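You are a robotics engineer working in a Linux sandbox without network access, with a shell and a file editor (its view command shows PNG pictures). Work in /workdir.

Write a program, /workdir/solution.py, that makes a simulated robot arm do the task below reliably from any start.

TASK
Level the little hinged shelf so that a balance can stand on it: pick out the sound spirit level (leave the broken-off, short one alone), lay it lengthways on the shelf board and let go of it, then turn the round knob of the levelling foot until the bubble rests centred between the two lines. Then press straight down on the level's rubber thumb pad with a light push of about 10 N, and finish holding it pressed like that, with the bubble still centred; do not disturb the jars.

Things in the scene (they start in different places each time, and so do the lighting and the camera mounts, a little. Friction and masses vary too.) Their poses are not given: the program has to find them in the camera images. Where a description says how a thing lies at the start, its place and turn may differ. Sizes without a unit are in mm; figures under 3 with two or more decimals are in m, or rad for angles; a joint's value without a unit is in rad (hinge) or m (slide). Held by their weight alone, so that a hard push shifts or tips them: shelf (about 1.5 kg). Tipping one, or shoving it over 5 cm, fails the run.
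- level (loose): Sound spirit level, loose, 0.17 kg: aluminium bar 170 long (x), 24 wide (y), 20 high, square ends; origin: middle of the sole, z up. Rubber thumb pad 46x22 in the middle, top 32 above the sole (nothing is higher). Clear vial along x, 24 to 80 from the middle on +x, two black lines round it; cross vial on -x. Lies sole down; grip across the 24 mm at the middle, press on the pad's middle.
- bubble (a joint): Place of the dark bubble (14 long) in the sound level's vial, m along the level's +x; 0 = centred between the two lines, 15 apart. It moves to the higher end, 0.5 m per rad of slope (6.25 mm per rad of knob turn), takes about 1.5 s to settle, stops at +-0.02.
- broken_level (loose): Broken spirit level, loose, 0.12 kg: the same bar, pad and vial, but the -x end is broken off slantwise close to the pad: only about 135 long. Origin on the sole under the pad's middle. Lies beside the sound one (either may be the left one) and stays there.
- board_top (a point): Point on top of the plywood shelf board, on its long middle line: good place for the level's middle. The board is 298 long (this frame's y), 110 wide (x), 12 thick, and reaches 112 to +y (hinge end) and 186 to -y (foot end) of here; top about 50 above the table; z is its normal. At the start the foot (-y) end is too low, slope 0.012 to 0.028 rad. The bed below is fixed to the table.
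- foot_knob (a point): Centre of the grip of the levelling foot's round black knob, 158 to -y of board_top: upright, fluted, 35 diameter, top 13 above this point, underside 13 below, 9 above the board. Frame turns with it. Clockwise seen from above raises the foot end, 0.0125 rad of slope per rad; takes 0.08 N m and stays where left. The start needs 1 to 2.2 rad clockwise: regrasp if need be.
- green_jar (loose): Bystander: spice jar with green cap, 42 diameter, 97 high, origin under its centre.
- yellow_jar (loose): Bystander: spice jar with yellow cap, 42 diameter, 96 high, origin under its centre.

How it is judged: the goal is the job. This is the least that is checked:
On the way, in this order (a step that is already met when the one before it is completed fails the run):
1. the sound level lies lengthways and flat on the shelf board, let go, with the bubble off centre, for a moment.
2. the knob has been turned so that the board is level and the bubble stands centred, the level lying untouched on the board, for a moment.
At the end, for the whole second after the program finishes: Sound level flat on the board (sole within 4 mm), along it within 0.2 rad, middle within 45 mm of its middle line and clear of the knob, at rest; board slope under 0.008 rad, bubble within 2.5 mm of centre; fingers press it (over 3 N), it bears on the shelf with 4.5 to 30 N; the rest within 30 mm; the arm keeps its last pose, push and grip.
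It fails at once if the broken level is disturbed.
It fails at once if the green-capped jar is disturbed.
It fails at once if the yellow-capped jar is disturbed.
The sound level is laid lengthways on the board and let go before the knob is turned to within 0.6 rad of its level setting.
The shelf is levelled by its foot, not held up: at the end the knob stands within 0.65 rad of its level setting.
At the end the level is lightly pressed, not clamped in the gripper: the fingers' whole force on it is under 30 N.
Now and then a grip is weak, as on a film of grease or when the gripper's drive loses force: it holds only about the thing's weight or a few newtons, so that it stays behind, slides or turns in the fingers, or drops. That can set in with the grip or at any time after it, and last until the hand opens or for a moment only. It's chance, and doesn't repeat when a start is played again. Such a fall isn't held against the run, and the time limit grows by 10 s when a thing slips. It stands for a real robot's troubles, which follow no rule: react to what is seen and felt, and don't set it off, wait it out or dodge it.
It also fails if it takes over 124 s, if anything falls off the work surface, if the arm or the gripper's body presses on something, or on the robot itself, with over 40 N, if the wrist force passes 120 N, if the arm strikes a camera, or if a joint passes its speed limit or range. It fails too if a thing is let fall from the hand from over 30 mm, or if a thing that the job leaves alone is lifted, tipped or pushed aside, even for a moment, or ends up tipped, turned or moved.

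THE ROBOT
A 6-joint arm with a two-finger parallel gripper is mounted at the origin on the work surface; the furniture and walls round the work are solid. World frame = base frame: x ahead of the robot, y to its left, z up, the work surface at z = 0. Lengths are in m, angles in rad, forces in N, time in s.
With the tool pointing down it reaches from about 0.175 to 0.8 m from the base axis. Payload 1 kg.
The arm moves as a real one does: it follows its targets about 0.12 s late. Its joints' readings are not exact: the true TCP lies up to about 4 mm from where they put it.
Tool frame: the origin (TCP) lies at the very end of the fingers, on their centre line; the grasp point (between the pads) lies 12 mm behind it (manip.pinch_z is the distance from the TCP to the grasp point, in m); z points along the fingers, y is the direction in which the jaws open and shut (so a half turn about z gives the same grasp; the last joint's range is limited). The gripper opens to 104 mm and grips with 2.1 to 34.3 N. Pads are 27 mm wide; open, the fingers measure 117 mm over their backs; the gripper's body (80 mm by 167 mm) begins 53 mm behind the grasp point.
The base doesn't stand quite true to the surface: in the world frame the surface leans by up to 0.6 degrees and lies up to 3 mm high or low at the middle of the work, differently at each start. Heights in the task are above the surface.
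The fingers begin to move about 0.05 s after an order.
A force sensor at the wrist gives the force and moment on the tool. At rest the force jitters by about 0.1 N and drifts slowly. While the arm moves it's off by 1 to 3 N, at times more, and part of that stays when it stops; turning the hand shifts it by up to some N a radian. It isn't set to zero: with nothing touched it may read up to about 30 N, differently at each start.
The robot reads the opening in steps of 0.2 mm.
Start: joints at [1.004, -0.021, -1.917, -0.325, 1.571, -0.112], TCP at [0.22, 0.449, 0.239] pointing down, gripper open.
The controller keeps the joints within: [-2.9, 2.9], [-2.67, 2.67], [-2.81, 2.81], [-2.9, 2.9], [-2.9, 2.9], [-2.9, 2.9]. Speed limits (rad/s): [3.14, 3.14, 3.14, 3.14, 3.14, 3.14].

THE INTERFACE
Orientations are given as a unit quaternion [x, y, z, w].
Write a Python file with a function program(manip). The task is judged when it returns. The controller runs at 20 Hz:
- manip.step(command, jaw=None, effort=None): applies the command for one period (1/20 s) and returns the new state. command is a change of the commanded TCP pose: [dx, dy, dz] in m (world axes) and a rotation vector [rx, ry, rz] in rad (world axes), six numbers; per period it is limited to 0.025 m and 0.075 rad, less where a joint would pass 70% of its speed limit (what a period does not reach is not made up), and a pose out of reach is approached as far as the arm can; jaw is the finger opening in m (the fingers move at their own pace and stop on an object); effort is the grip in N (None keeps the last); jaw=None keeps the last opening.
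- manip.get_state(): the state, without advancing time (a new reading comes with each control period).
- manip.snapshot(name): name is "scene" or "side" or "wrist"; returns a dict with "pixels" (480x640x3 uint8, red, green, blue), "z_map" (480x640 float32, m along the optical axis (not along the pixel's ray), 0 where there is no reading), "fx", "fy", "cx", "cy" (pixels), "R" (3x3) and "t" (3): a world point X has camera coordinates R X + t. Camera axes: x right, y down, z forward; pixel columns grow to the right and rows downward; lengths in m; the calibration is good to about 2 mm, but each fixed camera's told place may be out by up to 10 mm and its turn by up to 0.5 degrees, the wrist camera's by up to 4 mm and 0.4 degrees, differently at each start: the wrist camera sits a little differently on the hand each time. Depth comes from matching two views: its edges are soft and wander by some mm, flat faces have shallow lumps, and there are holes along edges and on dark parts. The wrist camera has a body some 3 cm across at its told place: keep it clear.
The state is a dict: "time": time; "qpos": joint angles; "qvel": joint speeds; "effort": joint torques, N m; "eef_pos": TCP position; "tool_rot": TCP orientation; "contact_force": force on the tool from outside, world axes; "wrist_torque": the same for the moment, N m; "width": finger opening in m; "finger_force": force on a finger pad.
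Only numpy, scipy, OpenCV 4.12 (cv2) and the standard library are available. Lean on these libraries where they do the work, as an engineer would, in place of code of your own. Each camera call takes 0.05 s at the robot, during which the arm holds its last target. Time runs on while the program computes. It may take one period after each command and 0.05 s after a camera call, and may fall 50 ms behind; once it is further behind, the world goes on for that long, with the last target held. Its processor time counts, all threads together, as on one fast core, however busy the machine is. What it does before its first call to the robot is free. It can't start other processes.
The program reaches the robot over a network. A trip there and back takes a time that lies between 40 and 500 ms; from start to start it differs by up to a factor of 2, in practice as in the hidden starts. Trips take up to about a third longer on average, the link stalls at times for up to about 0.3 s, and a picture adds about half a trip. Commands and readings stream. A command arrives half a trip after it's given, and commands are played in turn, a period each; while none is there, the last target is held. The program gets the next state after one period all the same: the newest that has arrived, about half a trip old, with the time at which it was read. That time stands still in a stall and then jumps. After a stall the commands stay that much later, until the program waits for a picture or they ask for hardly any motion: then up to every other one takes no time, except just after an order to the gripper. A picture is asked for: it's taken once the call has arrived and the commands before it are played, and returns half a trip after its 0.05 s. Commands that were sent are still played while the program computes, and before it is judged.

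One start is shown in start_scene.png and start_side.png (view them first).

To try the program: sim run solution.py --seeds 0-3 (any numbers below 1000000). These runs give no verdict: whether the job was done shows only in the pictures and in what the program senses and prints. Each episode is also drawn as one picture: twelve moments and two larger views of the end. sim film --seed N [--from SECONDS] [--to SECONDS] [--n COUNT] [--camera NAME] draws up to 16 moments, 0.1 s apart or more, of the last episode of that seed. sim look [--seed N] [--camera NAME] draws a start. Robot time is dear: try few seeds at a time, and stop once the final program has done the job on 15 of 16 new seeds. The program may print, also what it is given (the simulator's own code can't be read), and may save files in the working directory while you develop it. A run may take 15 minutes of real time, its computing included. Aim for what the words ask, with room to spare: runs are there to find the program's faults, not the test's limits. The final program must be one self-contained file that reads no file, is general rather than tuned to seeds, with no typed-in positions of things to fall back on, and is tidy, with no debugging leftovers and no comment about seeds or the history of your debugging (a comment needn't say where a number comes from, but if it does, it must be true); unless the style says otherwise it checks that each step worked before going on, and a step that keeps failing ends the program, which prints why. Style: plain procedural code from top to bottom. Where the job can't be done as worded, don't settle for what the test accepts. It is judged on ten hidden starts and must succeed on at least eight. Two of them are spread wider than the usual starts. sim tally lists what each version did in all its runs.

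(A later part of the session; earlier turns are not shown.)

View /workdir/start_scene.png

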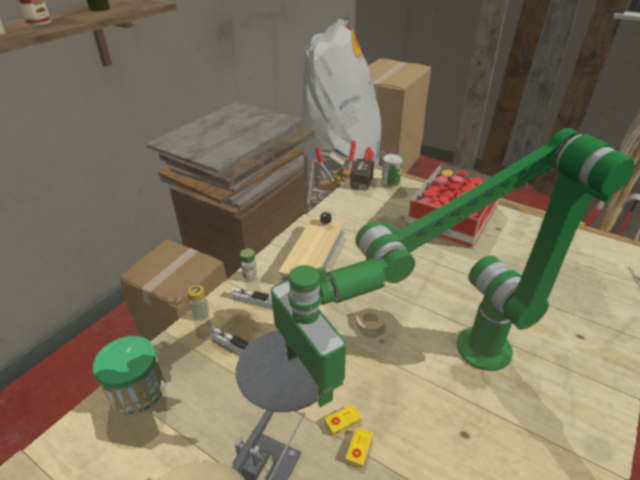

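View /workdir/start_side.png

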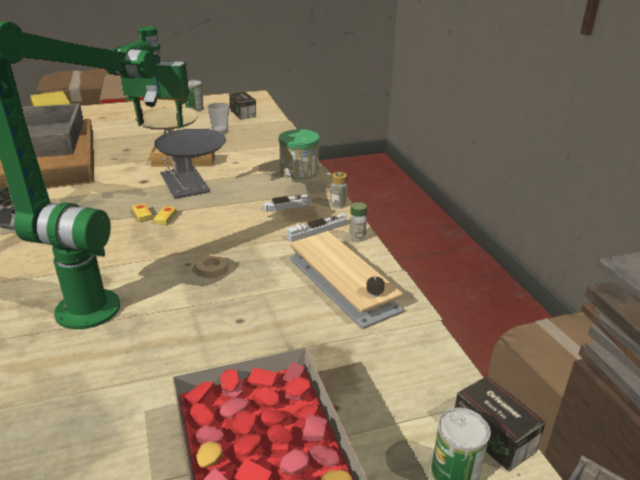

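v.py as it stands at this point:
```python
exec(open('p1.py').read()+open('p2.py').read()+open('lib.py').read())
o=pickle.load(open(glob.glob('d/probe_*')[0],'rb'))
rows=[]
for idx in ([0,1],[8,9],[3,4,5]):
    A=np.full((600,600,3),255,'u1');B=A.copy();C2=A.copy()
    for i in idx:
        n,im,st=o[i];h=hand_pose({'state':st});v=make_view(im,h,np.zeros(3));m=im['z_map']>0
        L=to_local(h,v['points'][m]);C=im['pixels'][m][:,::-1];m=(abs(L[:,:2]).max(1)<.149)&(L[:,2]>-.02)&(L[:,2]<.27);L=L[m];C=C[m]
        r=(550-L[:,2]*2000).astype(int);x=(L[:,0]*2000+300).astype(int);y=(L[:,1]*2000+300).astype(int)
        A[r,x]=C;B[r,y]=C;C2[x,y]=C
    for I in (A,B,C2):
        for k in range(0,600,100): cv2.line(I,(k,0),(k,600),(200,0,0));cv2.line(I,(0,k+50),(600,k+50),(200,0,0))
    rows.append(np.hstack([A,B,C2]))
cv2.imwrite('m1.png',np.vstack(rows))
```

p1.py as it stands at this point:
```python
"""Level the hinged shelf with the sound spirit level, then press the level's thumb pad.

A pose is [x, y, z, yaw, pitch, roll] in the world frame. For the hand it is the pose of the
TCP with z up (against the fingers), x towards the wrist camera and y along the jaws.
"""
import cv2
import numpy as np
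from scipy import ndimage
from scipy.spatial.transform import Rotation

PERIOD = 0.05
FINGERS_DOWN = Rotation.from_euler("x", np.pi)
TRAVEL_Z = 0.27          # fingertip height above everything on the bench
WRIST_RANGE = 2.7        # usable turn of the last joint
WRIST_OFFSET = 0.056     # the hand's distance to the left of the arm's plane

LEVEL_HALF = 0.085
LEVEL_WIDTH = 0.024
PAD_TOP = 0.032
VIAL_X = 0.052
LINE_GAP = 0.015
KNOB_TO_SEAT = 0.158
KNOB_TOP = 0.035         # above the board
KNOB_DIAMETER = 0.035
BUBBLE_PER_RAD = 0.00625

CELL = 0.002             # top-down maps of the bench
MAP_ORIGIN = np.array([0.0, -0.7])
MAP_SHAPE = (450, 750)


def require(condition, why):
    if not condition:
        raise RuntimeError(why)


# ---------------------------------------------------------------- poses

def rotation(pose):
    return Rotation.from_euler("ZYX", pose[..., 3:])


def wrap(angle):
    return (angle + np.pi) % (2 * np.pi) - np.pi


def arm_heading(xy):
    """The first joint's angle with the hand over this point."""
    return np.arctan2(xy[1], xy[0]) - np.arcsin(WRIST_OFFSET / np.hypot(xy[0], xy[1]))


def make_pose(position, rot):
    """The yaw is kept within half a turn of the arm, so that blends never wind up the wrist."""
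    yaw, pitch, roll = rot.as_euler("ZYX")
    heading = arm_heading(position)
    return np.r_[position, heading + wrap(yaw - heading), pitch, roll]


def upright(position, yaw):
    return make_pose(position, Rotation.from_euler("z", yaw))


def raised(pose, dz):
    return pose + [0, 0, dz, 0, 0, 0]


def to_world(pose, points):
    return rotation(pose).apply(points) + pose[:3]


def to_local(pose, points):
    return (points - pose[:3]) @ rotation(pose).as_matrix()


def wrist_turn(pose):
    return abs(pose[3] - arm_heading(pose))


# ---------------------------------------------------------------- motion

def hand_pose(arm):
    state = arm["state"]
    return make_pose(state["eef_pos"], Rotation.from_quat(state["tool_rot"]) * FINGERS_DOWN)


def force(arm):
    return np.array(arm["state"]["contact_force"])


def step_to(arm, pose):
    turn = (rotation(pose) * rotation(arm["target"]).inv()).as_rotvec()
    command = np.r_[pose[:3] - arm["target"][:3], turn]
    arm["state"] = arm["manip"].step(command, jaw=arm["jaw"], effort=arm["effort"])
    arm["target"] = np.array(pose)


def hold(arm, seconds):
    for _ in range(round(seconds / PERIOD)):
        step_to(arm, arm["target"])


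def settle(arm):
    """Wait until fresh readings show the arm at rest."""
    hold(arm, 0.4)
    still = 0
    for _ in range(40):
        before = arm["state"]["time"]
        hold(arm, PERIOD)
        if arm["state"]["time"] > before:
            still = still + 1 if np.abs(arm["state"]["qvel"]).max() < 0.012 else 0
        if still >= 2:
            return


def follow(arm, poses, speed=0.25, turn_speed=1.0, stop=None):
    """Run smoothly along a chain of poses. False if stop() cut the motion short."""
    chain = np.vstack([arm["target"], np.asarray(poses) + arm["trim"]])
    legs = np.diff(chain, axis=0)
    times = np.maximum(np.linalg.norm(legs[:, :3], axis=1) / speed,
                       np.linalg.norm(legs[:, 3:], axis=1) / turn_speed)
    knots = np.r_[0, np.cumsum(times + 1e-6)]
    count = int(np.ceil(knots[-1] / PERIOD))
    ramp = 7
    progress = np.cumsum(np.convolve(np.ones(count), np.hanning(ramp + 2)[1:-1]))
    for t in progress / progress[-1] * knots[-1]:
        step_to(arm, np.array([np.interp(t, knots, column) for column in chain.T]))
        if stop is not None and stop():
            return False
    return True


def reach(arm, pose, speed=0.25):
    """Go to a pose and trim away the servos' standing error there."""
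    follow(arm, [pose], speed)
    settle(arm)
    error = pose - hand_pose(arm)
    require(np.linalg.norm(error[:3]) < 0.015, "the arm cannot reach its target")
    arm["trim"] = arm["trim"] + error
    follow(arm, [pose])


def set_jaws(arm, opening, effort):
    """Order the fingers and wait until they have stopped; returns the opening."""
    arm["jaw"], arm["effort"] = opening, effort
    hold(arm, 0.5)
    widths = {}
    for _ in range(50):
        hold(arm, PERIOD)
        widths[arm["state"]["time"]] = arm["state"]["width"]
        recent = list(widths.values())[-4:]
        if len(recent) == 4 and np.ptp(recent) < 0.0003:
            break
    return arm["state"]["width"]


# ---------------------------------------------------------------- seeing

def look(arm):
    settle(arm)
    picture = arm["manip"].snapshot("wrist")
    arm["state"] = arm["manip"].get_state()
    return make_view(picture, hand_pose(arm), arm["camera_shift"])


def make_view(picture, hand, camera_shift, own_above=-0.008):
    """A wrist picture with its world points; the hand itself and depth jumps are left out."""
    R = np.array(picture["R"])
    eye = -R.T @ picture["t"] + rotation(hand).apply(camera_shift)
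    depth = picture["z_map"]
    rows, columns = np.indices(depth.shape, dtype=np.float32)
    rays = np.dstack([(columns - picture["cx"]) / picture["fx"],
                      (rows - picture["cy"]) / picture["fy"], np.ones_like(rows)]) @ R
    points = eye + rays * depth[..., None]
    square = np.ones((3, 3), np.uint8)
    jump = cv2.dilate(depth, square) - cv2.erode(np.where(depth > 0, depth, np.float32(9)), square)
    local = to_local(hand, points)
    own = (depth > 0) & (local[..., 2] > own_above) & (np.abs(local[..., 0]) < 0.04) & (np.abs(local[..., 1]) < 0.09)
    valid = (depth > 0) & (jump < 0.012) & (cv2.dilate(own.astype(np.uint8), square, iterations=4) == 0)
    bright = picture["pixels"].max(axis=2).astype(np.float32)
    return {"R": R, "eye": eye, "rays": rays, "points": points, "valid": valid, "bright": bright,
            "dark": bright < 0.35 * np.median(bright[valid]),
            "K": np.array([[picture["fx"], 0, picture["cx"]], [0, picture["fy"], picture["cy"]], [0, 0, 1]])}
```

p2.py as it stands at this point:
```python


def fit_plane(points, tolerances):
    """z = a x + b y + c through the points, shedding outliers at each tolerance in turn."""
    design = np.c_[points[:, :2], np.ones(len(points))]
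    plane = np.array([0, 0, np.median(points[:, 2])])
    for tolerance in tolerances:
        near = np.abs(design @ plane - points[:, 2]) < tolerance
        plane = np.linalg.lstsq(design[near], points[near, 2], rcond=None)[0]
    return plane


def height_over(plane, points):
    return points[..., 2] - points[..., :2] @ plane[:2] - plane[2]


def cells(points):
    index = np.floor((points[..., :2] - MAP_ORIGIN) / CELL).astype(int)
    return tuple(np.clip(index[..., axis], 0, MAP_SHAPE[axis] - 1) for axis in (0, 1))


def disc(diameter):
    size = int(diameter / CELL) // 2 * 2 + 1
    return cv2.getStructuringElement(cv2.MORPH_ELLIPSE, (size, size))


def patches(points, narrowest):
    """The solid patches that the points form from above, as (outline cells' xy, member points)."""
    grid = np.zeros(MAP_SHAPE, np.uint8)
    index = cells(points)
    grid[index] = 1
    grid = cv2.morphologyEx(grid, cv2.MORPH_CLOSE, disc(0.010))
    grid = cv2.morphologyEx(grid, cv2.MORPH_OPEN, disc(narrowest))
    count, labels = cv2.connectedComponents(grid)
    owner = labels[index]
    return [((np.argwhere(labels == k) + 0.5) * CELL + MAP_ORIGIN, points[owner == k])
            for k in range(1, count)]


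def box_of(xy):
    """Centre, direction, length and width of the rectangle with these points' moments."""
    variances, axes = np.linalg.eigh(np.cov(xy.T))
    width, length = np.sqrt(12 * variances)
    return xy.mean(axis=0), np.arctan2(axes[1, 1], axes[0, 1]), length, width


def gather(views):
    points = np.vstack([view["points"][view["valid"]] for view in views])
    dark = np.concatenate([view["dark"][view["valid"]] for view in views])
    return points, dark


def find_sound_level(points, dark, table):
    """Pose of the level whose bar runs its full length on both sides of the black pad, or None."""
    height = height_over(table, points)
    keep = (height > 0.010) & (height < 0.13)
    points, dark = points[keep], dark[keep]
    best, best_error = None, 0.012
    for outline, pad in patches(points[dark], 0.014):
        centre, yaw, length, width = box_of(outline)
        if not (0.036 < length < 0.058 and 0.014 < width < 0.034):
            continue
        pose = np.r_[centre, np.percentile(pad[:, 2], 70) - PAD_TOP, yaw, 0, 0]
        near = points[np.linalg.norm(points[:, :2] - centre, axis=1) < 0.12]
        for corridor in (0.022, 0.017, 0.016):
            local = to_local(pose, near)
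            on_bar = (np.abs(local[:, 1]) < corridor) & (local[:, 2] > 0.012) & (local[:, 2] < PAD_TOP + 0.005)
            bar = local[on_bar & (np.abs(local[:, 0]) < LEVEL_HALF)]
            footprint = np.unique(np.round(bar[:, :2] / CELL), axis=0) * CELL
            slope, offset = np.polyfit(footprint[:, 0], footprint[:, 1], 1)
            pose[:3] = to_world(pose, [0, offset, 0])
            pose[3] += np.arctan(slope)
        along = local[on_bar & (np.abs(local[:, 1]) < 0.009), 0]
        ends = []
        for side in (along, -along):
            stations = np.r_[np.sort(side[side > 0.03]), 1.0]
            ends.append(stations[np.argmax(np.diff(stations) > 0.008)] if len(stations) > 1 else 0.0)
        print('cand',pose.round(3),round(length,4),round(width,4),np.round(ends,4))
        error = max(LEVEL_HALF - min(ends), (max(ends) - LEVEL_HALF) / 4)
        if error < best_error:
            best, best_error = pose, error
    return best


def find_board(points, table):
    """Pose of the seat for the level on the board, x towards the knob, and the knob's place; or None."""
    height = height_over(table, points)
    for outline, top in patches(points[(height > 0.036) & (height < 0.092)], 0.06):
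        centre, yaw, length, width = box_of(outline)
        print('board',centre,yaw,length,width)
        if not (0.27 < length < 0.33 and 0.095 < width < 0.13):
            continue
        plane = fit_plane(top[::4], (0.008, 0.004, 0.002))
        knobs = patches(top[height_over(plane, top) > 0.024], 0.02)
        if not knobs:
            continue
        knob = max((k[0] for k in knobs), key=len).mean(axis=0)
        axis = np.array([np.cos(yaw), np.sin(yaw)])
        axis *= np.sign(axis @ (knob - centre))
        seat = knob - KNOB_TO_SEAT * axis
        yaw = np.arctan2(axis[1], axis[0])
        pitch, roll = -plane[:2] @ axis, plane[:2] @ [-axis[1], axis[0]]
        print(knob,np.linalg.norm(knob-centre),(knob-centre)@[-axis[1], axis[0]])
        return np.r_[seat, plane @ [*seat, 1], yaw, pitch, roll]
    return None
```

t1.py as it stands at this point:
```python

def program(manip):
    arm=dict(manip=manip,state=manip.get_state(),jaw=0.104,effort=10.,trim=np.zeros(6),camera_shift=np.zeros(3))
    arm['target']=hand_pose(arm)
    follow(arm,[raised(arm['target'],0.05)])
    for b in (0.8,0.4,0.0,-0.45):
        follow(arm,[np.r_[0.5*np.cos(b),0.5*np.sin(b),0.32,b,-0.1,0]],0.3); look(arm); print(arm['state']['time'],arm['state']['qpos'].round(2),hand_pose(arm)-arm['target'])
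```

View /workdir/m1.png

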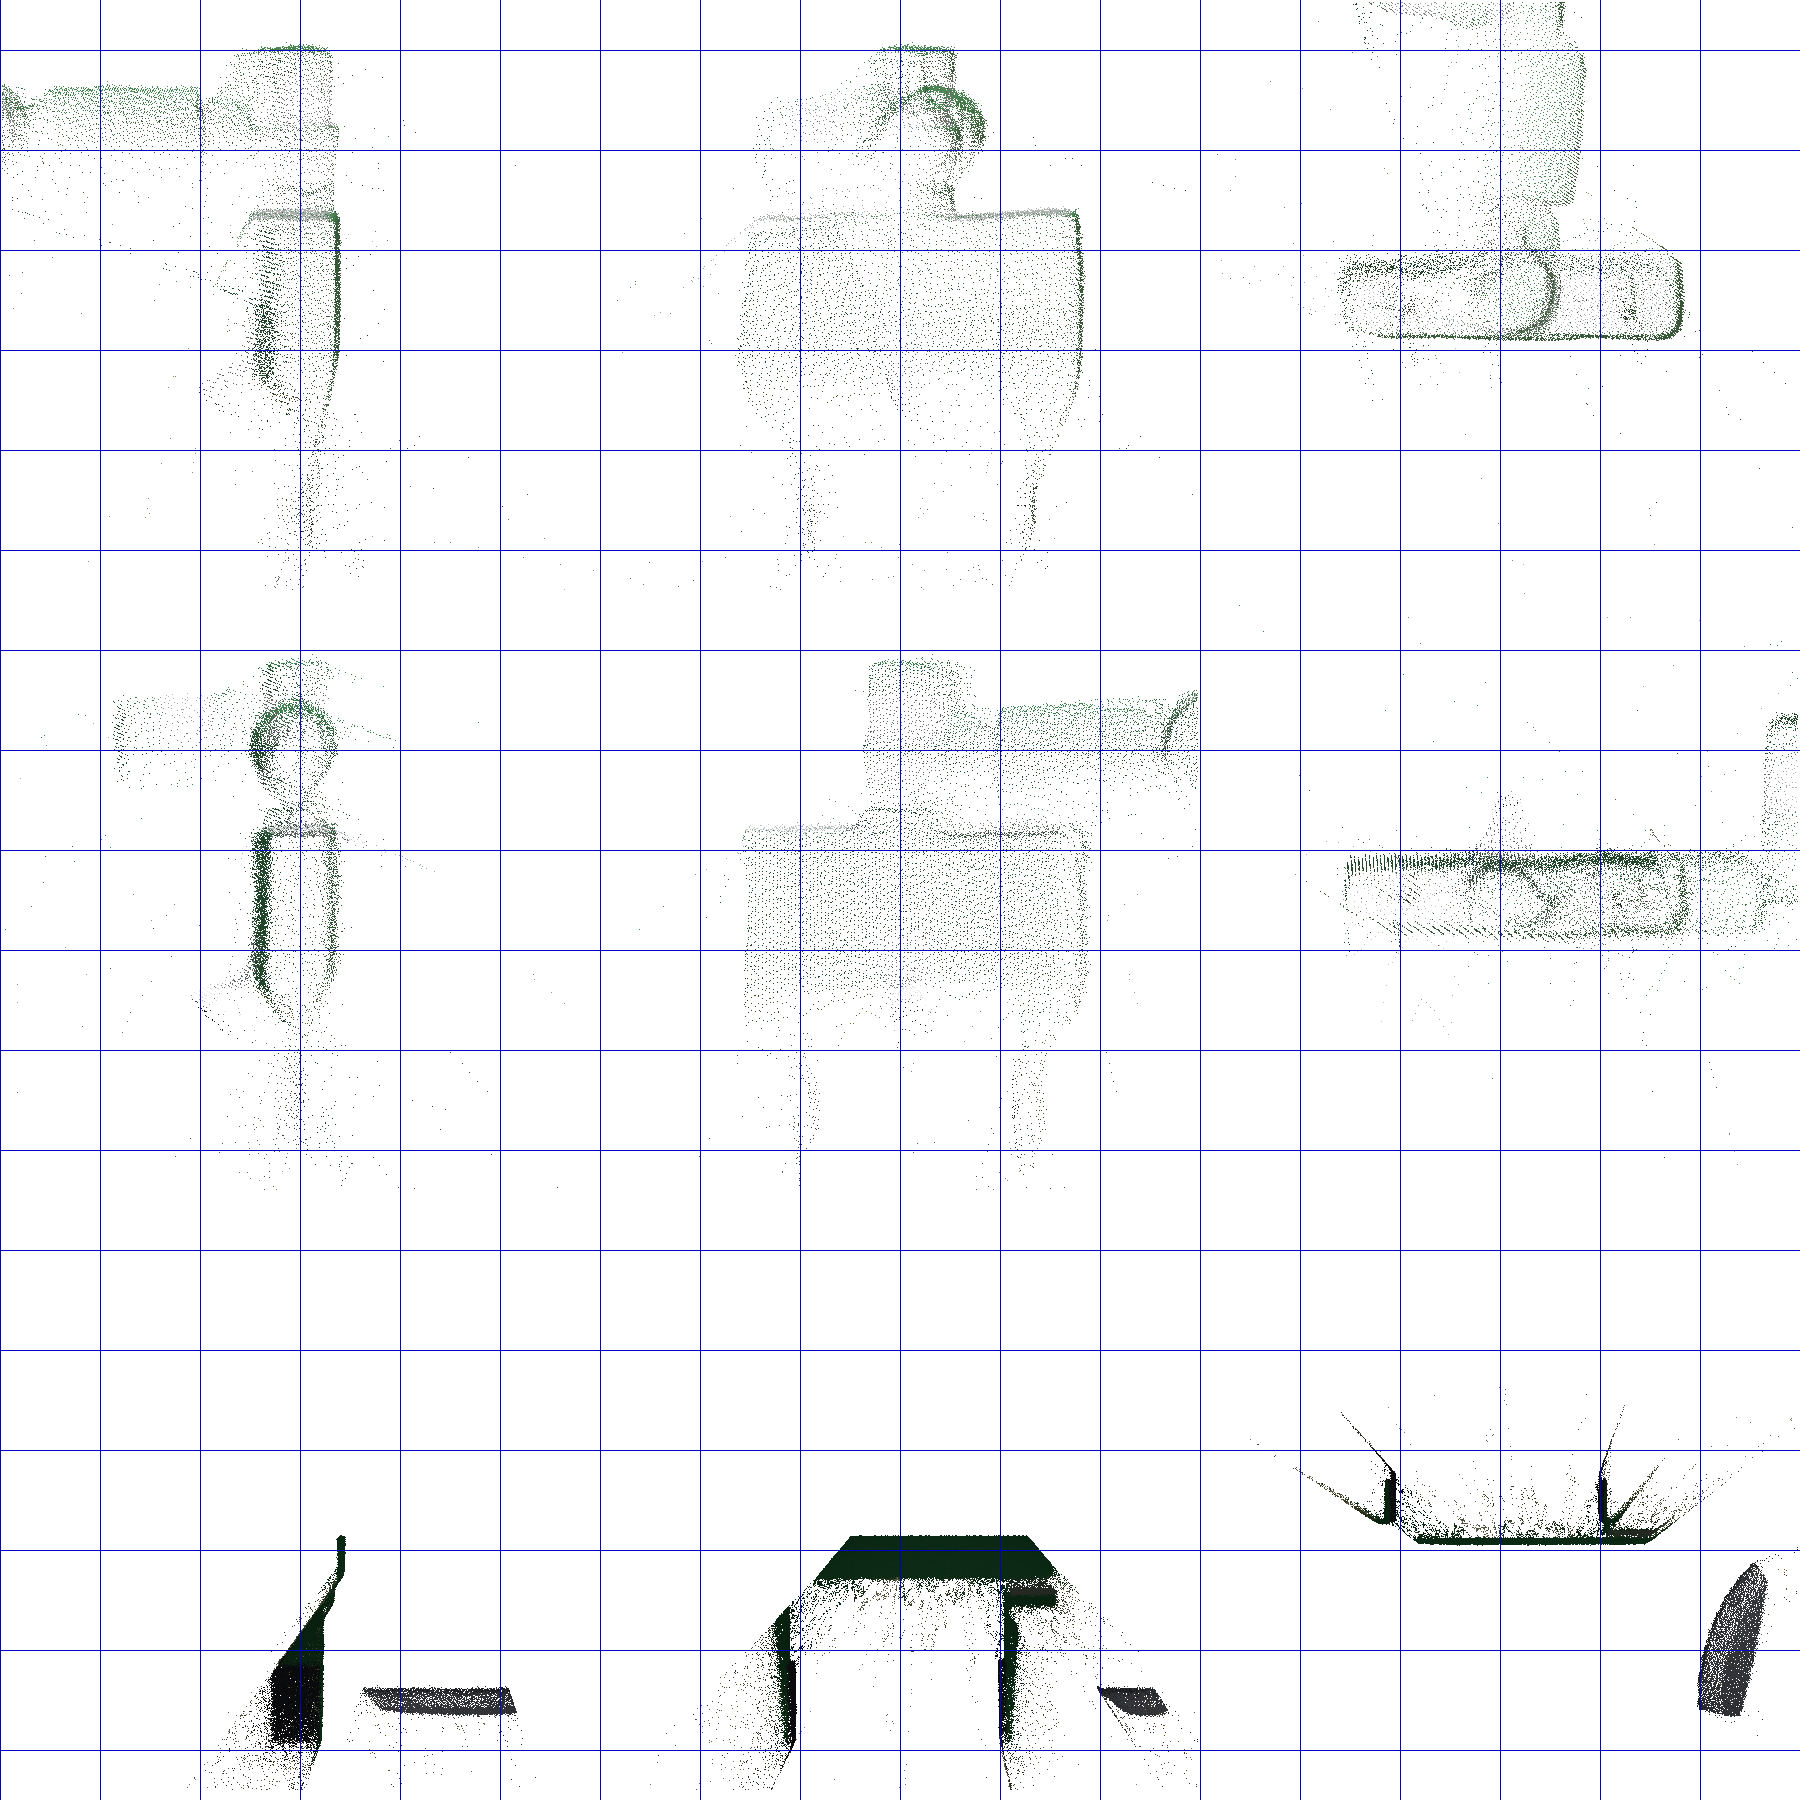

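```bash
cd /workdir; python3 - <<'E'
s=open('p1.py').read()
s=s.replace('''    bright = picture["pixels"].max(axis=2).astype(np.float32)
    return {"R": R, "eye": eye, "rays": rays, "points": points, "valid": valid, "bright": bright,
            "dark": bright < 0.35 * np.median(bright[valid]),
''','''    bright = picture["pixels"].max(axis=2).astype(np.float32)
    return {"R": R, "eye": eye, "depth": depth, "points": points, "valid": valid,
            "shade": bright / np.median(bright[valid]),
''')
s=s.replace('''def wrist_turn''','''def compose(pose, relative):
    """Where something at `relative` in the frame of `pose` is in the world."""
    return make_pose(to_world(pose, relative[:3]), rotation(pose) * rotation(relative))


def wrist_turn''')
s=s.replace('''    return np.arctan2(xy[1], xy[0]) - np.arcsin(WRIST_OFFSET / np.hypot(xy[0], xy[1]))''','''    x, y = xy[..., 0], xy[..., 1]
    return np.arctan2(y, x) - np.arcsin(WRIST_OFFSET / np.hypot(x, y))''')
s=s.replace('''abs(pose[3] - arm''','''abs(pose[..., 3] - arm''')
s=s.replace('BUBBLE_PER_RAD = 0.00625\n','''BUBBLE_PER_RAD = 0.00625

PICK_OPENING = 0.048
''')
open('p1.py','w').write(s)
s=open('p2.py').read()
s=s.replace('''    dark = np.concatenate([view["dark"][view["valid"]] for view in views])
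    return points, dark''','''    shade = np.concatenate([view["shade"][view["valid"]] for view in views])
    return points, shade''')
a=s.index('def find_sound_level'); b=s.index('def find_board')
s=s[:a]+'''def fit_bar(pose, points):
    """Lay a level's pose on the bar round its pad; also gives how far the bar runs either way."""
    points = points[np.linalg.norm(points - pose[:3], axis=1) < 0.12]
    for corridor in (0.022, 0.017, 0.016):
        local = to_local(pose, points)
        local = local[(np.abs(local[:, 1]) < corridor) & (local[:, 2] > 0.012) & (local[:, 2] < PAD_TOP + 0.006)]
        footprint = np.unique(np.round(local[np.abs(local[:, 0]) < LEVEL_HALF, :2] / CELL), axis=0) * CELL
        if len(footprint) < 100:
            return pose, [0.0, 0.0]
        slope, offset = np.polyfit(footprint[:, 0], footprint[:, 1], 1)
        pose = compose(pose, np.array([0, offset, 0, np.arctan(slope), 0, 0]))
    along = local[np.abs(local[:, 1]) < 0.009, 0]
    ends = []
    for side in (along, -along):
        stations = np.r_[0.03, np.sort(side[side > 0.03]), 1.0]
        ends.append(stations[np.argmax(np.diff(stations) > 0.008)])
    return pose, ends


def find_sound_level(views, table):
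    """Pose of the level whose bar runs its full length on both sides of the black pad, or None."""
    points, shade = gather(views)
    height = height_over(table, points)
    keep = (height > 0.010) & (height < 0.13)
    points, shade = points[keep], shade[keep]
    for darkness in (0.4, 0.55, 0.28, 0.7):
        for outline, pad in patches(points[shade < darkness], 0.014):
            centre, yaw, length, width = box_of(outline)
            if not (0.036 < length < 0.058 and 0.014 < width < 0.034):
                continue
            pose = np.r_[centre, 0, yaw, 0, 0]
            local = to_local(pose, pad)
            top = local[(np.abs(local[:, 0]) < 0.016) & (np.abs(local[:, 1]) < 0.007)]
            if len(top) < 30:
                continue
            slope, pose[2] = np.polyfit(top[:, 0], top[:, 2], 1)
            pose[4] = -np.arctan(slope) if abs(slope) > 0.09 else 0.0
            pose, ends = fit_bar(compose(pose, np.array([0, 0, -PAD_TOP, 0, 0, 0])), points)
            print('cand',darkness,pose.round(4),round(slope,3),round(length,4),round(width,4),np.round(ends,4)) #DBG
            if min(ends) > LEVEL_HALF - 0.012 and min(ends) < LEVEL_HALF + 0.012:
                return pose
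    return None


'''+s[b:]
s=s.replace("        print('board',centre,yaw,length,width)\n","").replace("        print(knob,np.linalg.norm(knob-centre),(knob-centre)@[-axis[1], axis[0]])\n","")
s=s.replace("0.27 < length < 0.33 and 0.095 < width < 0.13","0.25 < length < 0.33 and 0.09 < width < 0.13")
s=s.replace(", x towards the knob, and the knob's place; or None",", x towards the knob; or None")
s+='''

def find_knob(view, guess):
    """Middle of the knob's top near the guess, or None."""
    points = view["points"][view["valid"]]
    points = points[(np.linalg.norm(points[:, :2] - guess[:2], axis=1) < 0.04)
                    & (np.abs(points[:, 2] - guess[2]) < 0.013)]
    if len(points) < 500:
        return None
    top = np.median(points[:, 2])
    hull = cv2.convexHull((points[points[:, 2] > top - 0.004, :2] - guess[:2]).astype(np.float32) * 1000)
    moments = cv2.moments(hull)
    print('knob dia',np.sqrt(4 * moments["m00"] / np.pi),top) #DBG
    if abs(np.sqrt(4 * moments["m00"] / np.pi) / 1000 - KNOB_DIAMETER) > 0.008:
        return None
    return np.r_[guess[:2] + np.array([moments["m10"], moments["m01"]]) / moments["m00"] / 1000, top]


# ---------------------------------------------------------------- planning

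def map_points(table):
    """World position of every map cell, on the table."""
    xy = (np.moveaxis(np.indices(MAP_SHAPE), 0, -1) + 0.5) * CELL + MAP_ORIGIN
    return np.dstack([xy, xy @ table[:2] + table[2]])


def bench_map(views, table, level):
    """World height of whatever stands in each cell, the sound level left out, and where nothing is known."""
    points, _ = gather(views)
    points = points[height_over(table, points) > -0.02]
    heights = np.full(MAP_SHAPE, -1, np.float32)
    np.maximum.at(heights, cells(points), points[:, 2].astype(np.float32))
    heights = cv2.medianBlur(cv2.morphologyEx(heights, cv2.MORPH_CLOSE, disc(0.006)), 3)
    ground = map_points(table)
    unknown = heights < -0.5
    heights[unknown] = ground[unknown, 2]
    flat = to_local(level * [1, 1, 1, 1, 0, 0], ground)
    own = (np.abs(flat[..., 0]) < LEVEL_HALF + 0.006) & (np.abs(flat[..., 1]) < LEVEL_WIDTH / 2 + 0.006)
    heights[own] = ground[own, 2]
    return heights, unknown & ~own


def sheet(xs, ys, z):
    return np.array([[x, y, z] for x in xs for y in ys])


def arm_underside(hands):
    """World points under the gripper's body, the wrist camera and the wrist link, per hand pose."""
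    body = np.vstack([sheet((-0.023, 0, 0.023), np.linspace(-0.085, 0.085, 9), 0.065),
                      sheet((-0.04,), (-0.055, -0.03, 0, 0.03, 0.055), 0.065),
                      sheet((-0.058,), (-0.02, 0, 0.02), 0.065),
                      sheet((-0.023, 0.023), (-0.085, -0.04, 0, 0.04, 0.085), 0.12),
                      sheet((0.045, 0.085), (0.0, 0.04), 0.128)])
    link = np.vstack([sheet((-0.05, -0.09, -0.13), (-0.028, 0.028), 0.174),
                      sheet((-0.14, -0.17, -0.2), (-0.09, -0.04, 0.015), 0.167)])
    frames = rotation(hands).as_matrix()
    heading = arm_heading(hands)
    outward = np.cross(np.c_[-np.sin(heading), np.cos(heading), 0 * heading], frames[..., 2])
    outward /= np.linalg.norm(outward, axis=1, keepdims=True)
    link_frames = np.stack([outward, np.cross(frames[..., 2], outward), frames[..., 2]], axis=1)
    return hands[:, None, :3] + np.concatenate([body @ frames.transpose(0, 2, 1), link @ link_frames], axis=1)


def plan_grip(level, heights):
    """The hand's pose in the level's frame: upright at the middle if there is room, else shifted or leaning."""
    grips, costs = [], []
    for yaw in (0, np.pi):
        for lean in np.linspace(-0.6, 0.6, 9):
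            for shift in np.linspace(-0.045, 0.045, 7):
                grips.append([shift, 0, 0.005 + 0.0135 * abs(np.sin(lean)), yaw, lean, 0])
                costs.append(abs(shift) * 0.2 + abs(lean) * 0.012)
    grips = np.array(grips)
    hands = np.array([compose(level, grip) for grip in grips])
    fingers = sheet((-0.0135, 0, 0.0135), (-PICK_OPENING / 2 - 0.007, PICK_OPENING / 2 + 0.007), 0)
    tips = hands[:, None, :3] + fingers @ rotation(hands).as_matrix().transpose(0, 2, 1)
    points = np.concatenate([tips, arm_underside(hands)], axis=1)
    index = cells(points)
    room = np.full(len(grips), 0.022)
    for z in np.arange(level[2] + 0.009, heights.max(), 0.005):
        beside = cv2.distanceTransform((heights < z).astype(np.uint8), cv2.DIST_L2, 5)[index] * CELL
        room = np.minimum(room, np.hypot(beside, np.maximum(points[..., 2] - z - 0.005, 0)).min(axis=1))
    score = 1.5 * room - costs - 0.001 * wrist_turn(hands)
    score[(wrist_turn(hands) > WRIST_RANGE) | (np.abs(hands[:, 4]) > 0.65)] = -1
    best = np.argmax(score)
    print('grip',grips[best].round(3),room[best]) #DBG
    require(room[best] > 0.004, "there is no room for the hand at the sound level")
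    return grips[best]


def carry_paths(start, goal, vias, count):
    """Hand poses along the curves from start to goal that bend towards each via pose."""
    t = np.linspace(0, 1, count)[None, :, None]
    return (1 - t) ** 3 * start + 3 * (1 - t) * t * vias[:, None] + t ** 3 * goal


def plan_carry(start, grip, seat, bench):
    """Hand poses that take the level to over its seat: low, and round other things rather than over them.

    Returned as three legs: the lift, the way to the board's edge and the way over the board.
    """
    heights, unknown, table = bench
    ground = map_points(table)
    on_seat = to_local(seat, ground)
    board = (np.abs(on_seat[..., 0] - 0.037) < 0.175) & (np.abs(on_seat[..., 1]) < 0.07)
    things = ((heights - ground[..., 2] > 0.009) & ~board).astype(np.uint8)
    hazard = np.clip(1 - cv2.distanceTransform(1 - things, cv2.DIST_L2, 5) * CELL / 0.045, 0, 1) ** 2 + 0.15 * unknown
    swollen = cv2.dilate(heights, disc(0.04))
    sole = to_local(grip, sheet(np.linspace(-LEVEL_HALF, LEVEL_HALF, 9), (0,), 0))

    def assess(hands):
        soles = hands[:, None, :3] + sole @ rotation(hands).as_matrix().transpose(0, 2, 1)
        points = np.concatenate([soles, arm_underside(hands)], axis=1)
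        lift = (swollen[cells(points)] - points[..., 2]).max(axis=1) + 0.022
        return hands[:, 2] + lift, hazard[cells(soles)].max(axis=1), board[cells(soles)].any(axis=1)

    options = []
    for end_for_end in (0, np.pi):
        goal = compose(compose(seat, np.array([0, 0, 0, end_for_end, 0, 0])), grip)
        middle = (start + goal) / 2
        vias = np.array([middle + [dx, dy, 0, share * (goal[3] - start[3]), 0, 0]
                         for dx in np.linspace(-0.3, 0.12, 8) for dy in np.linspace(-0.2, 0.2, 5)
                         for share in (-0.6, 0, 0.6)])
        vias = vias[np.hypot(vias[:, 0], vias[:, 1]) > 0.2]
        paths = carry_paths(start, goal, vias, 24)
        z, risk, _ = (value.reshape(len(vias), -1) for value in assess(paths.reshape(-1, 6)))
        legs = np.diff(paths, axis=1)
        travel = np.linalg.norm(legs[..., :2], axis=2) + 0.1 * np.abs(legs[..., 3])
        cost = (travel * (1 + 12 * risk[:, 1:] + 15 * z[:, 1:])).sum(axis=1)
        reach_out = np.hypot(paths[..., 0], paths[..., 1])
        cost += 100 * ((wrist_turn(paths) > WRIST_RANGE) | (reach_out < 0.25) | (reach_out > 0.76)).any(axis=1)
        options.append((cost.min(), goal, vias[np.argmin(cost)]))
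    cost, goal, via = min(options, key=lambda option: option[0])
    require(cost < 100, "there is no way to the board within the arm's range")
    path = carry_paths(start, goal, via[None], 80)[0]
    z, _, over_board = assess(path)
    z = np.minimum(np.maximum.accumulate(z), np.maximum.accumulate(z[::-1])[::-1])
    legs = np.diff(path, axis=0)
    travel = np.r_[0, np.cumsum(np.linalg.norm(legs[:, :2], axis=1) + 0.05 * np.abs(legs[:, 3]))]
    path[:, 2] = (z[None] - 0.8 * np.abs(travel[:, None] - travel[None])).max(axis=1)
    edge = max(np.argmax(over_board) - 3, 1)
    print('carry',cost,via.round(3),goal.round(3),path[::8,2].round(3),edge) #DBG
    return [leg for leg in (path[:1], path[1:edge], path[edge:]) if len(leg)], goal
'''
open('p2.py','w').write(s)
E
cat > v.py <<'E'
exec(open('p1.py').read()+open('p2.py').read()+open('lib.py').read())
out=[]
for f in sorted(glob.glob('d/r_*'))[-4:]:
    steps,snaps=load(f);vs=views_of(snaps[:4]);t=time.time();pts,dark=gather(vs)
    table=fit_plane(pts[np.abs(pts[:,2])<.02][::20],(.012,.005,.003))
    lv=find_sound_level(vs,table);seat=find_board(pts,table);print(time.time()-t)
    H,unk=bench_map(vs,table,lv);g=plan_grip(lv,H);print(time.time()-t)
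    legs,goal=plan_carry(compose(lv,g),g,seat,(H,unk,table));print(time.time()-t)
    h=cv2.applyColorMap(np.clip((H+.01)/.2*255,0,255).astype('u1'),cv2.COLORMAP_TURBO);h[unk]=0
    P=np.vstack(legs)
    for p in list(P[::5])+[P[-1]]:
        e=cells(to_world(p,to_local(g,np.array([[-.085,0,0],[.085,0,0]]))));cv2.line(h,(e[1][0],e[0][0]),(e[1][1],e[0][1]),(255,255,255))
    u=cells(arm_underside(compose(lv,g)[None])[0])
    for a,b in zip(*u): cv2.circle(h,(b,a),1,(255,0,255),-1)
    out.append(np.rot90(h))
cv2.imwrite('m1.png',np.hstack(out))
E
python3 v.py
```

View /workdir/m1.png

```text
cand 0.4 [0.4553 0.1582 0.0056 2.8291 0.     0.    ] -0.014 0.0457 0.0219 [0.0511 0.0851]
cand 0.4 [ 0.5872  0.2499  0.0056 -2.678   0.      0.    ] 0.001 0.0464 0.022 [0.0847 0.0863]
0.2826807498931885
grip [ 0.     0.     0.009  3.142 -0.3    0.   ] 0.022
0.5760438442230225
carry 0.9128941430807112 [ 0.593  0.327  0.04   1.42  -0.306 -0.002] [ 0.6    0.003  0.066  1.333 -0.312 -0.004] [0.039 0.039 0.039 0.039 0.041 0.056 0.073 0.092 0.092 0.092] 49
0.6740114688873291
cand 0.4 [4.291e-01 2.756e-01 9.000e-04 3.125e+00 0.000e+00 0.000e+00] 0.007 0.0403 0.0204 [0.0509 0.0851]
cand 0.4 [5.6050e-01 1.9180e-01 1.1000e-03 2.8955e+00 0.0000e+00 0.0000e+00] -0.003 0.0441 0.0276 [0.084  0.0855]
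0.2153794765472412
grip [-0.03   0.     0.013  0.    -0.6    0.   ] 0.022
0.4799795150756836
carry 0.9395792188900829 [ 0.594 -0.098  0.04   1.603 -0.605  0.002] [ 0.479 -0.181  0.065  1.72  -0.61   0.003] [0.039 0.039 0.039 0.039 0.039 0.046 0.058 0.08  0.09  0.09 ] 57
0.5707902908325195
cand 0.4 [0.4681 0.4428 0.0079 3.3354 0.     0.    ] 0.009 0.0434 0.0201 [0.0832 0.084 ]
0.1887495517730713
grip [0.    0.    0.009 3.142 0.3   0.   ] 0.022
0.47493696212768555
carry 2.1820266738757335 [ 3.60e-01  7.70e-02  4.00e-02  1.36e+00  2.84e-01 -1.00e-03] [ 6.120e-01 -8.900e-02  6.300e-02  1.254e+00  2.670e-01 -1.000e-03] [0.232 0.195 0.141 0.089 0.089 0.089 0.089 0.089 0.089 0.089] 69
0.5719406604766846
```

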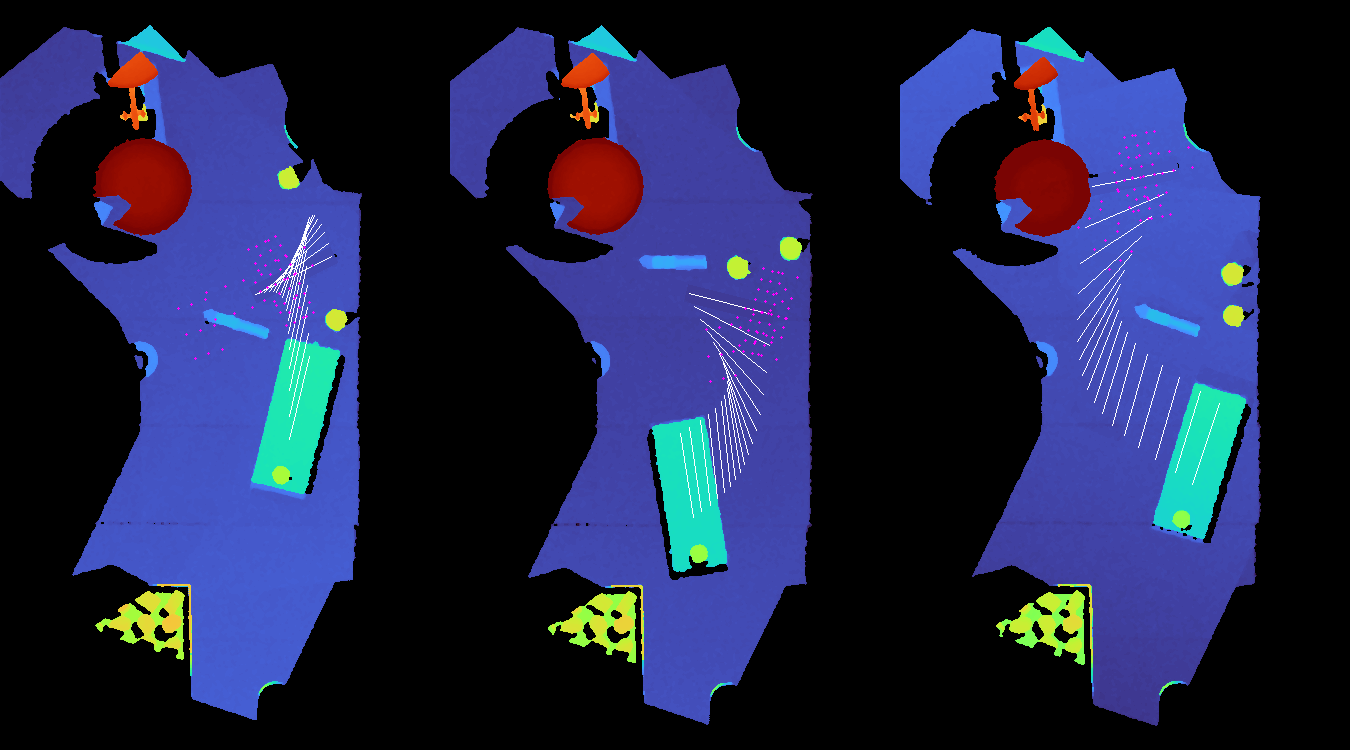

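```bash
cd /workdir; python3 - <<'E'
s=open('p2.py').read()
a=s.index('def bench_map'); b=s.index('def sheet')
s=s[:a]+'''def bench_map(views, table, level, ceiling):
    """World height of what stands in each cell, and where nothing was seen.

    The sound level is left out, and so is everything above the ceiling.
    """
    points, _ = gather(views)
    height = height_over(table, points)
    local = np.abs(to_local(level, points))
    own = (local < [LEVEL_HALF + 0.008, LEVEL_WIDTH / 2 + 0.008, PAD_TOP + 0.008]).all(axis=1)
    points[own, 2] -= height[own]
    points = points[(height > -0.02) & (height < ceiling)]
    heights = np.full(MAP_SHAPE, -1, np.float32)
    np.maximum.at(heights, cells(points), points[:, 2].astype(np.float32))
    heights = cv2.medianBlur(cv2.morphologyEx(heights, cv2.MORPH_CLOSE, disc(0.006)), 3)
    unknown = heights < -0.5
    heights[unknown] = map_points(table)[unknown, 2]
    return heights, unknown


'''+s[b:]
s=s.replace("def plan_carry(start, grip, seat, bench):","def plan_carry(level, grip, seat, views, table):")
s=s.replace("    heights, unknown, table = bench\n","""    start = compose(level, grip)
    heights, unknown = bench_map(views, table, level, UNDER_OVERHANGS)
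""")
s=s.replace("""    swollen = cv2.dilate(heights, disc(0.04))
""","""    under_level = cv2.dilate(heights, disc(0.04))
    under_arm = cv2.dilate(bench_map(views, table, level, TRAVEL_Z)[0], disc(0.03))
""")
s=s.replace("""        points = np.concatenate([soles, arm_underside(hands)], axis=1)
        lift = (swollen[cells(points)] - points[..., 2]).max(axis=1) + 0.022
""","""        body = arm_underside(hands)
        lift = 0.022 + np.maximum((under_level[cells(soles)] - soles[..., 2]).max(axis=1),
                                  (under_arm[cells(body)] - body[..., 2]).max(axis=1))
""")
s=s.replace("def plan_grip(level, heights):","def plan_grip(level, views, table):").replace("    grips, costs = [], []\n","    heights, _ = bench_map(views, table, level, TRAVEL_Z)\n    grips, costs = [], []\n")
open('p2.py','w').write(s)
s=open('p1.py').read()
s=s.replace('PICK_OPENING = 0.048\n','''PICK_OPENING = 0.048
KNOB_OPENING = 0.075
CARRY_EFFORT = 25.0
KNOB_EFFORT = 15.0
PRESS_FORCE = 10.0
UNDER_OVERHANGS = 0.15   # the carried level passes under anything that is only seen higher up

# Where the wrist camera surveys the bench from: bearing, distance from the base, pitch of the hand.
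SURVEY = ((0.85, 0.48, -0.1), (0.65, 0.62, -0.25), (0.35, 0.5, -0.1), (-0.05, 0.5, -0.1), (-0.47, 0.5, -0.1))
SURVEY_Z = 0.32
''')
open('p1.py','w').write(s)
E
cat > p3.py <<'E'


# ---------------------------------------------------------------- laying the level on the board

def rise(arm, z):
    here = arm["target"] - arm["trim"]
    if here[2] < z:
        follow(arm, [raised(here, z - here[2])])


def lower(arm, pose, speed, limit):
    """Move to a pose below, stopping where the hand is pushed back with over `limit`. True if it got there."""
    rest = force(arm)
    arrived = follow(arm, [pose], speed, stop=lambda: force(arm)[2] - rest[2] > limit)
    if not arrived:
        follow(arm, [hand_pose(arm)])
    return arrived


def survey(arm):
    rise(arm, TRAVEL_Z)
    arm["jaw"] = 0.104
    views = []
    for bearing, distance, pitch in SURVEY:
        follow(arm, [[distance * np.cos(bearing), distance * np.sin(bearing), SURVEY_Z, bearing, pitch, 0]], 0.3)
        views.append(look(arm))
    return views


def grasp_level(arm, level, views, table):
    """Close the hand on the level after a second, close look; returns the level's pose and the grip."""
    grip = plan_grip(level, views, table)
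    hand = compose(level, grip)
    arm["jaw"] = PICK_OPENING
    follow(arm, [raised(hand, TRAVEL_Z - hand[2])], 0.3)
    follow(arm, [raised(hand, 0.11)])
    seen = find_sound_level([look(arm)], table)
    if seen is not None and np.linalg.norm(seen[:3] - level[:3]) < 0.015:
        level = seen if np.cos(seen[3] - level[3]) > 0 else compose(seen, np.array([0, 0, 0, np.pi, 0, 0]))
    else: print('NO CLOSE FIT') #DBG
    hand = compose(level, grip)
    reach(arm, raised(hand, 0.04))
    settle(arm)
    if lower(arm, hand, 0.04, 6.0):
        settle(arm)
        print('grasp err',(hand_pose(arm)-hand).round(4),force(arm)) #DBG
        set_jaws(arm, 0.0, CARRY_EFFORT)
    print(arm['state']['time'],'width',arm['state']['width'],force(arm)) #DBG
    return level, grip


def holding(arm):
    return LEVEL_WIDTH - 0.006 < arm["state"]["width"] < LEVEL_WIDTH + 0.004


def slip_since(first, view, level):
    """How far the level has moved in the fingers, from the depth at which the wrist camera sees it."""
    local = to_local(level, first["points"])
    on_level = ((np.abs(local[..., 0]) < LEVEL_HALF - 0.004) & (np.abs(local[..., 1]) < 0.008)
                & (np.abs(local[..., 2] - 0.025) < 0.012) & (first["depth"] > 0) & (view["depth"] > 0))
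    return np.percentile(np.abs(view["depth"] - first["depth"])[on_level], 80)


def set_down(arm, z):
    """Lower the held level till it stands, which should be with the TCP at height z."""
    here = arm["target"] - arm["trim"]
    goal = raised(here, z - here[2])
    settle(arm)
    if not lower(arm, raised(goal, 0.005), 0.03, 5.0):
        # It hangs low or askew: a loose grip lets it come flat.
        set_jaws(arm, 0.0, 3.0)
        lower(arm, raised(goal, 0.005), 0.02, 6.0)
    settle(arm)
    lower(arm, raised(goal, -0.006), 0.008, 2.5)
    settle(arm) #DBG
    print(arm['state']['time'],'down',(hand_pose(arm)-goal).round(4),force(arm)) #DBG


def carry_level(arm, level, grip, seat, views, table):
    """Take the held level to its seat, or put it down on the way if it slips. True if it got there."""
    legs, goal = plan_carry(level, grip, seat, views, table)
    first = look(arm)
    for leg in legs:
        if not follow(arm, leg, 0.15, 0.9, stop=lambda: not holding(arm)):
            print("The level dropped out of the hand.")
            return False
        slip = slip_since(first, look(arm), level)
        print(arm['state']['time'],'slip',slip,arm['state']['width'],force(arm)) #DBG
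        if not holding(arm):
            print("The level dropped out of the hand.")
            return False
        if slip > 0.005 and leg is not legs[-1]:
            print("The level slid in the fingers; putting it down.")
            set_down(arm, table @ [*leg[-1, :2], 1] + grip[2])
            return False
    reach(arm, raised(goal, legs[-1][-1, 2] - goal[2]))
    set_down(arm, goal[2])
    return True


def let_go(arm):
    width = set_jaws(arm, PICK_OPENING, CARRY_EFFORT)
    require(width > PICK_OPENING - 0.005, "the fingers do not open")
    rise(arm, arm["target"][2] + 0.06)


def lies_on_seat(level, seat):
    x, y, z = to_local(seat, level[:3])
    return abs(x) < 0.03 and abs(y) < 0.025 and abs(z) < 0.005 and abs(np.sin(level[3] - seat[3])) < 0.1


def view_level(arm, level, table):
    """Look at the level on the board from above, the camera over its +x half."""
    follow(arm, [upright(level[:3] + [0, 0, 0.11], level[3])])
    view = look(arm)
    seen = find_sound_level([view], table)
    if seen is not None and np.cos(seen[3] - level[3]) < 0:
        seen = compose(seen, np.array([0, 0, 0, np.pi, 0, 0]))
    return seen, view


def lay_level(arm):
    """Get the sound level onto the board; returns its pose, the seat's pose and the table's plane."""
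    views = survey(arm)
    points, _ = gather(views)
    table = fit_plane(points[np.abs(points[:, 2]) < 0.02][::20], (0.012, 0.005, 0.003))
    seat = find_board(points, table)
    require(seat is not None, "the shelf board is not to be seen")
    for attempt in range(4):
        if attempt:
            views = survey(arm)
        level = find_sound_level(views, table)
        require(level is not None, "no sound level is to be seen lying sole down")
        if lies_on_seat(level, seat):
            return level, seat, table
        level, grip = grasp_level(arm, level, views, table)
        arrived = holding(arm) and carry_level(arm, level, grip, seat, views, table)
        let_go(arm)
        if arrived:
            end_for_end = np.pi if np.cos(arm["target"][3] - seat[3]) < 0 else 0
            level, _ = view_level(arm, compose(seat, np.array([0, 0, 0, end_for_end, 0, 0])), table)
            if level is not None and lies_on_seat(level, seat):
                return level, seat, table
        print("The level is not on its seat; trying again.")
    raise RuntimeError("the level could not be laid on the board")
E
cat > t1.py <<'E'

def program(manip):
    arm=dict(manip=manip,state=manip.get_state(),jaw=0.104,effort=10.,trim=np.zeros(6),camera_shift=np.zeros(3))
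    arm['target']=hand_pose(arm)
    level,seat,table=lay_level(arm)
    T=lambda:round(arm['state']['time'],2)
    print(T(),'laid',level,to_local(seat,level[:3]))
    def both():
        for d in (0,np.pi):
            follow(arm,[upright(level[:3]+[0,0,0.05],level[3]+d)]); look(arm)
    both()
    knob=to_world(seat,[KNOB_TO_SEAT,0,KNOB_TOP]); h=arm_heading(knob)
    for turn in (0.8,0.8):
        rise(arm,knob[2]+0.025); arm['jaw']=KNOB_OPENING
        S=[]
        for y in (h-1.0,h+1.0):
            reach(arm,upright(knob+[0,0,0.025],y)); k=find_knob(look(arm),knob); S.append((k,rotation(hand_pose(arm)).as_matrix()[:2,:2])); print(T(),k)
        sh=np.linalg.solve(S[0][1]-S[1][1],(S[1][0]-S[0][0])[:2]); print('shift',sh); arm['camera_shift'][:2]+=sh
        knob=S[1][0]+np.r_[S[1][1]@sh,0]
        reach(arm,upright(knob+[0,0,0.008],y)); settle(arm); print(force(arm))
        p=upright(knob-[0,0,0.02],y)
        print(lower(arm,p,0.04,6)); settle(arm); print(T(),hand_pose(arm)-p,force(arm))
        print(set_jaws(arm,0,KNOB_EFFORT),force(arm),T())
        follow(arm,[p-[0,0,0,turn,0,0]],turn_speed=0.7); settle(arm); print(T(),hand_pose(arm)-p,force(arm),arm['state']['width'])
        set_jaws(arm,KNOB_OPENING,KNOB_EFFORT); print(T(),force(arm))
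        rise(arm,knob[2]+0.025); print(find_knob(look(arm),knob))
        level,_=view_level(arm,level,table); both()
    level,_=view_level(arm,level,table)
    arm['jaw']=0
    p=upright(level[:3]+[0,0,PAD_TOP],level[3]); reach(arm,raised(p,0.008)); settle(arm); f0=force(arm)
    print(lower(arm,raised(p,-0.008),0.005,2.5))
    for i in range(12):
        settle(arm); print(T(),arm['target'][2]-arm['trim'][2]-p[2],hand_pose(arm)[2]-p[2],force(arm)-f0)
        if force(arm)[2]-f0[2]>10: break
        step_to(arm,raised(arm['target'],-0.0005))
    look(arm); hold(arm,2); look(arm); print(force(arm)-f0)
E
cat p1.py p2.py p3.py t1.py rec.py > dev.py; sim run dev.py --seeds 1
```

```text
seed 1: ran (119.83 s, 1.04 s of it while the program computed)
  peaks (forces smoothed over 0.04 s; joint_speed as a share of its limit): {'wrist_N': 14.36, 'joint_speed': 0.38}
  printed:
    cand 0.4 [ 4.4830e-01  1.9310e-01  5.0000e-04 -2.8376e+00  0.0000e+00  0.0000e+00] 0.011 0.0475 0.0212 [0.0537 0.0863]
    cand 0.4 [5.0350e-01 2.9170e-01 2.0000e-04 3.4535e+00 0.0000e+00 0.0000e+00] -0.007 0.0467 0.0215 [0.0868 0.0832]
    grip [0.    0.    0.005 3.142 0.    0.   ] 0.022
    cand 0.4 [5.0270e-01 2.9190e-01 1.4000e-03 3.4551e+00 0.0000e+00 0.0000e+00] 0.004 0.0462 0.022 [0.0865 0.0838]
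    grasp err [-0.0004  0.0004 -0.0002  0.0011  0.0005 -0.    ] [ -0.49343273 -13.73249002  -5.73382093]
    19.9333 width 0.023829 [ -0.52745197 -13.89714762  -5.94565519]
    carry 1.2513209857812262 [ 0.595  0.365  0.03  -1.464  0.013 -0.003] [ 0.567  0.039  0.054 -1.302  0.025 -0.006] [0.03  0.03  0.03  0.03  0.042 0.055 0.055 0.081 0.082 0.081] 51
    22.8833 slip 0.0011782558 0.023829 [ -0.60527224 -13.24219525  -7.43464972]
    26.2917 slip 0.0011732236 0.023829 [-3.27256103 -9.12768995 -7.79724052]
    29.5 slip 0.0011555254 0.023829 [-3.43232871 -8.87987531 -7.6429826 ]
    34.95 down [ 0.0013 -0.0002  0.0011 -0.0005 -0.0031  0.0029] [-2.22722884 -9.53805307 -3.08001689]
    cand 0.4 [0.57   0.0405 0.0506 1.8369 0.     0.    ] 0.028 0.0419 0.021 [0.0826 0.0862]
    38.22 laid [ 0.56999633  0.04051506  0.0505637  -1.30466166  0.          0.        ] [-0.00084485  0.00343878  0.0012862 ]
    knob dia 35.92941737510095 0.08175092321835722
    50.52 [ 0.61344036 -0.11431731  0.08175092]
    knob dia 35.722332396937325 0.08174145560300675
    54.98 [ 0.6085864  -0.11564675  0.08174146]
    shift [ 0.00154607 -0.00256433]
    [  0.82107918 -13.17499657  -5.3813106 ]
    True
    58.49 [ 2.39308149e-04  3.25441430e-04  9.65658269e-05  7.14706563e-04
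     -4.05022762e-05 -2.16457298e-04] [  0.58803056 -13.33834654  -5.78628365]
    0.034644999999999995 [  1.76002768 -14.08997889  -5.92380029] 59.27
    61.42 [ 1.19739868e-03  2.62164415e-04  2.41760603e-03 -7.95822423e-01
     -3.98390038e-03 -6.05897825e-03] [ -8.93914394 -11.88925985   6.77354049] 0.034644999999999995
    62.34 [ -1.81848858 -12.8207917   -5.82029365]
    knob dia 35.93161516046426 0.08436756976819261
    [ 0.6120386  -0.11620721  0.08436757]
    cand 0.55 [0.5686 0.0364 0.0515 1.8457 0.     0.    ] 0.013 0.0472 0.022 [0.0846 0.0835]
    knob dia 36.09527670061941 0.08434575679385314
    79.09 [ 0.61213781 -0.11601556  0.08434576]
    knob dia 35.88430434723284 0.08432933698491875
    83.78 [ 0.61210183 -0.11645018  0.08432934]
    shift [2.54904339e-04 4.95649085e-05]
    [  0.84199706 -13.26125631  -5.71028525]
    True
    87.13 [ 1.11979979e-04  5.06886389e-05 -1.88498758e-04  7.15012243e-05
     -4.85541058e-05  1.25593326e-04] [  0.60283304 -13.67899079  -5.67535534]
    0.034644999999999995 [ -0.29142226 -13.29430136  -4.50071427] 87.83
    89.9 [ 1.47733045e-03  4.11512642e-04  2.08047345e-03 -7.95107976e-01
     -4.80602232e-03 -7.45282271e-03] [ -8.02389747 -11.9627175    5.86873912] 0.034644999999999995
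    90.75 [ -1.76594065 -12.73432061  -5.64547907]
    knob dia 36.10445779371962 0.08695327711597094
    [ 0.61355532 -0.11567934  0.08695328]
    cand 0.55 [0.5692 0.0368 0.0526 1.8478 0.     0.    ] 0.003 0.0468 0.022 [0.0843 0.0832]
    cand 0.55 [0.5691 0.0363 0.0526 1.8503 0.     0.    ] 0.002 0.0469 0.0215 [0.0874 0.0834]
    False
    111.27 0.000190422919558772 0.00014098490905553596 [2.15837963 0.30696377 5.44095759]
    111.8 -0.00030957708044122845 0.00014095068052227822 [1.99132541 0.21034756 5.2871244 ]
    112.47 -0.0008095770804412289 0.00014901435651568096 [2.03708842 0.3023699  5.16617355]
    112.97 -0.0013095770804412293 0.0001221551706656332 [1.7430098  0.32233792 5.80478845]
    113.72 -0.0018095770804412298 8.366462907716254e-05 [-0.26692024  0.3451958   7.54256924]
    114.28 -0.0023095770804412302 3.625116326559652e-05 [-2.57277238  0.25455557 10.0607831 ]
    [-2.50396587  0.2876605   9.94609648]
    saved d/r_219875_2013.pkl
seed 1 drawn, picture: /workdir/pics/film_5_1.png
1 run
```

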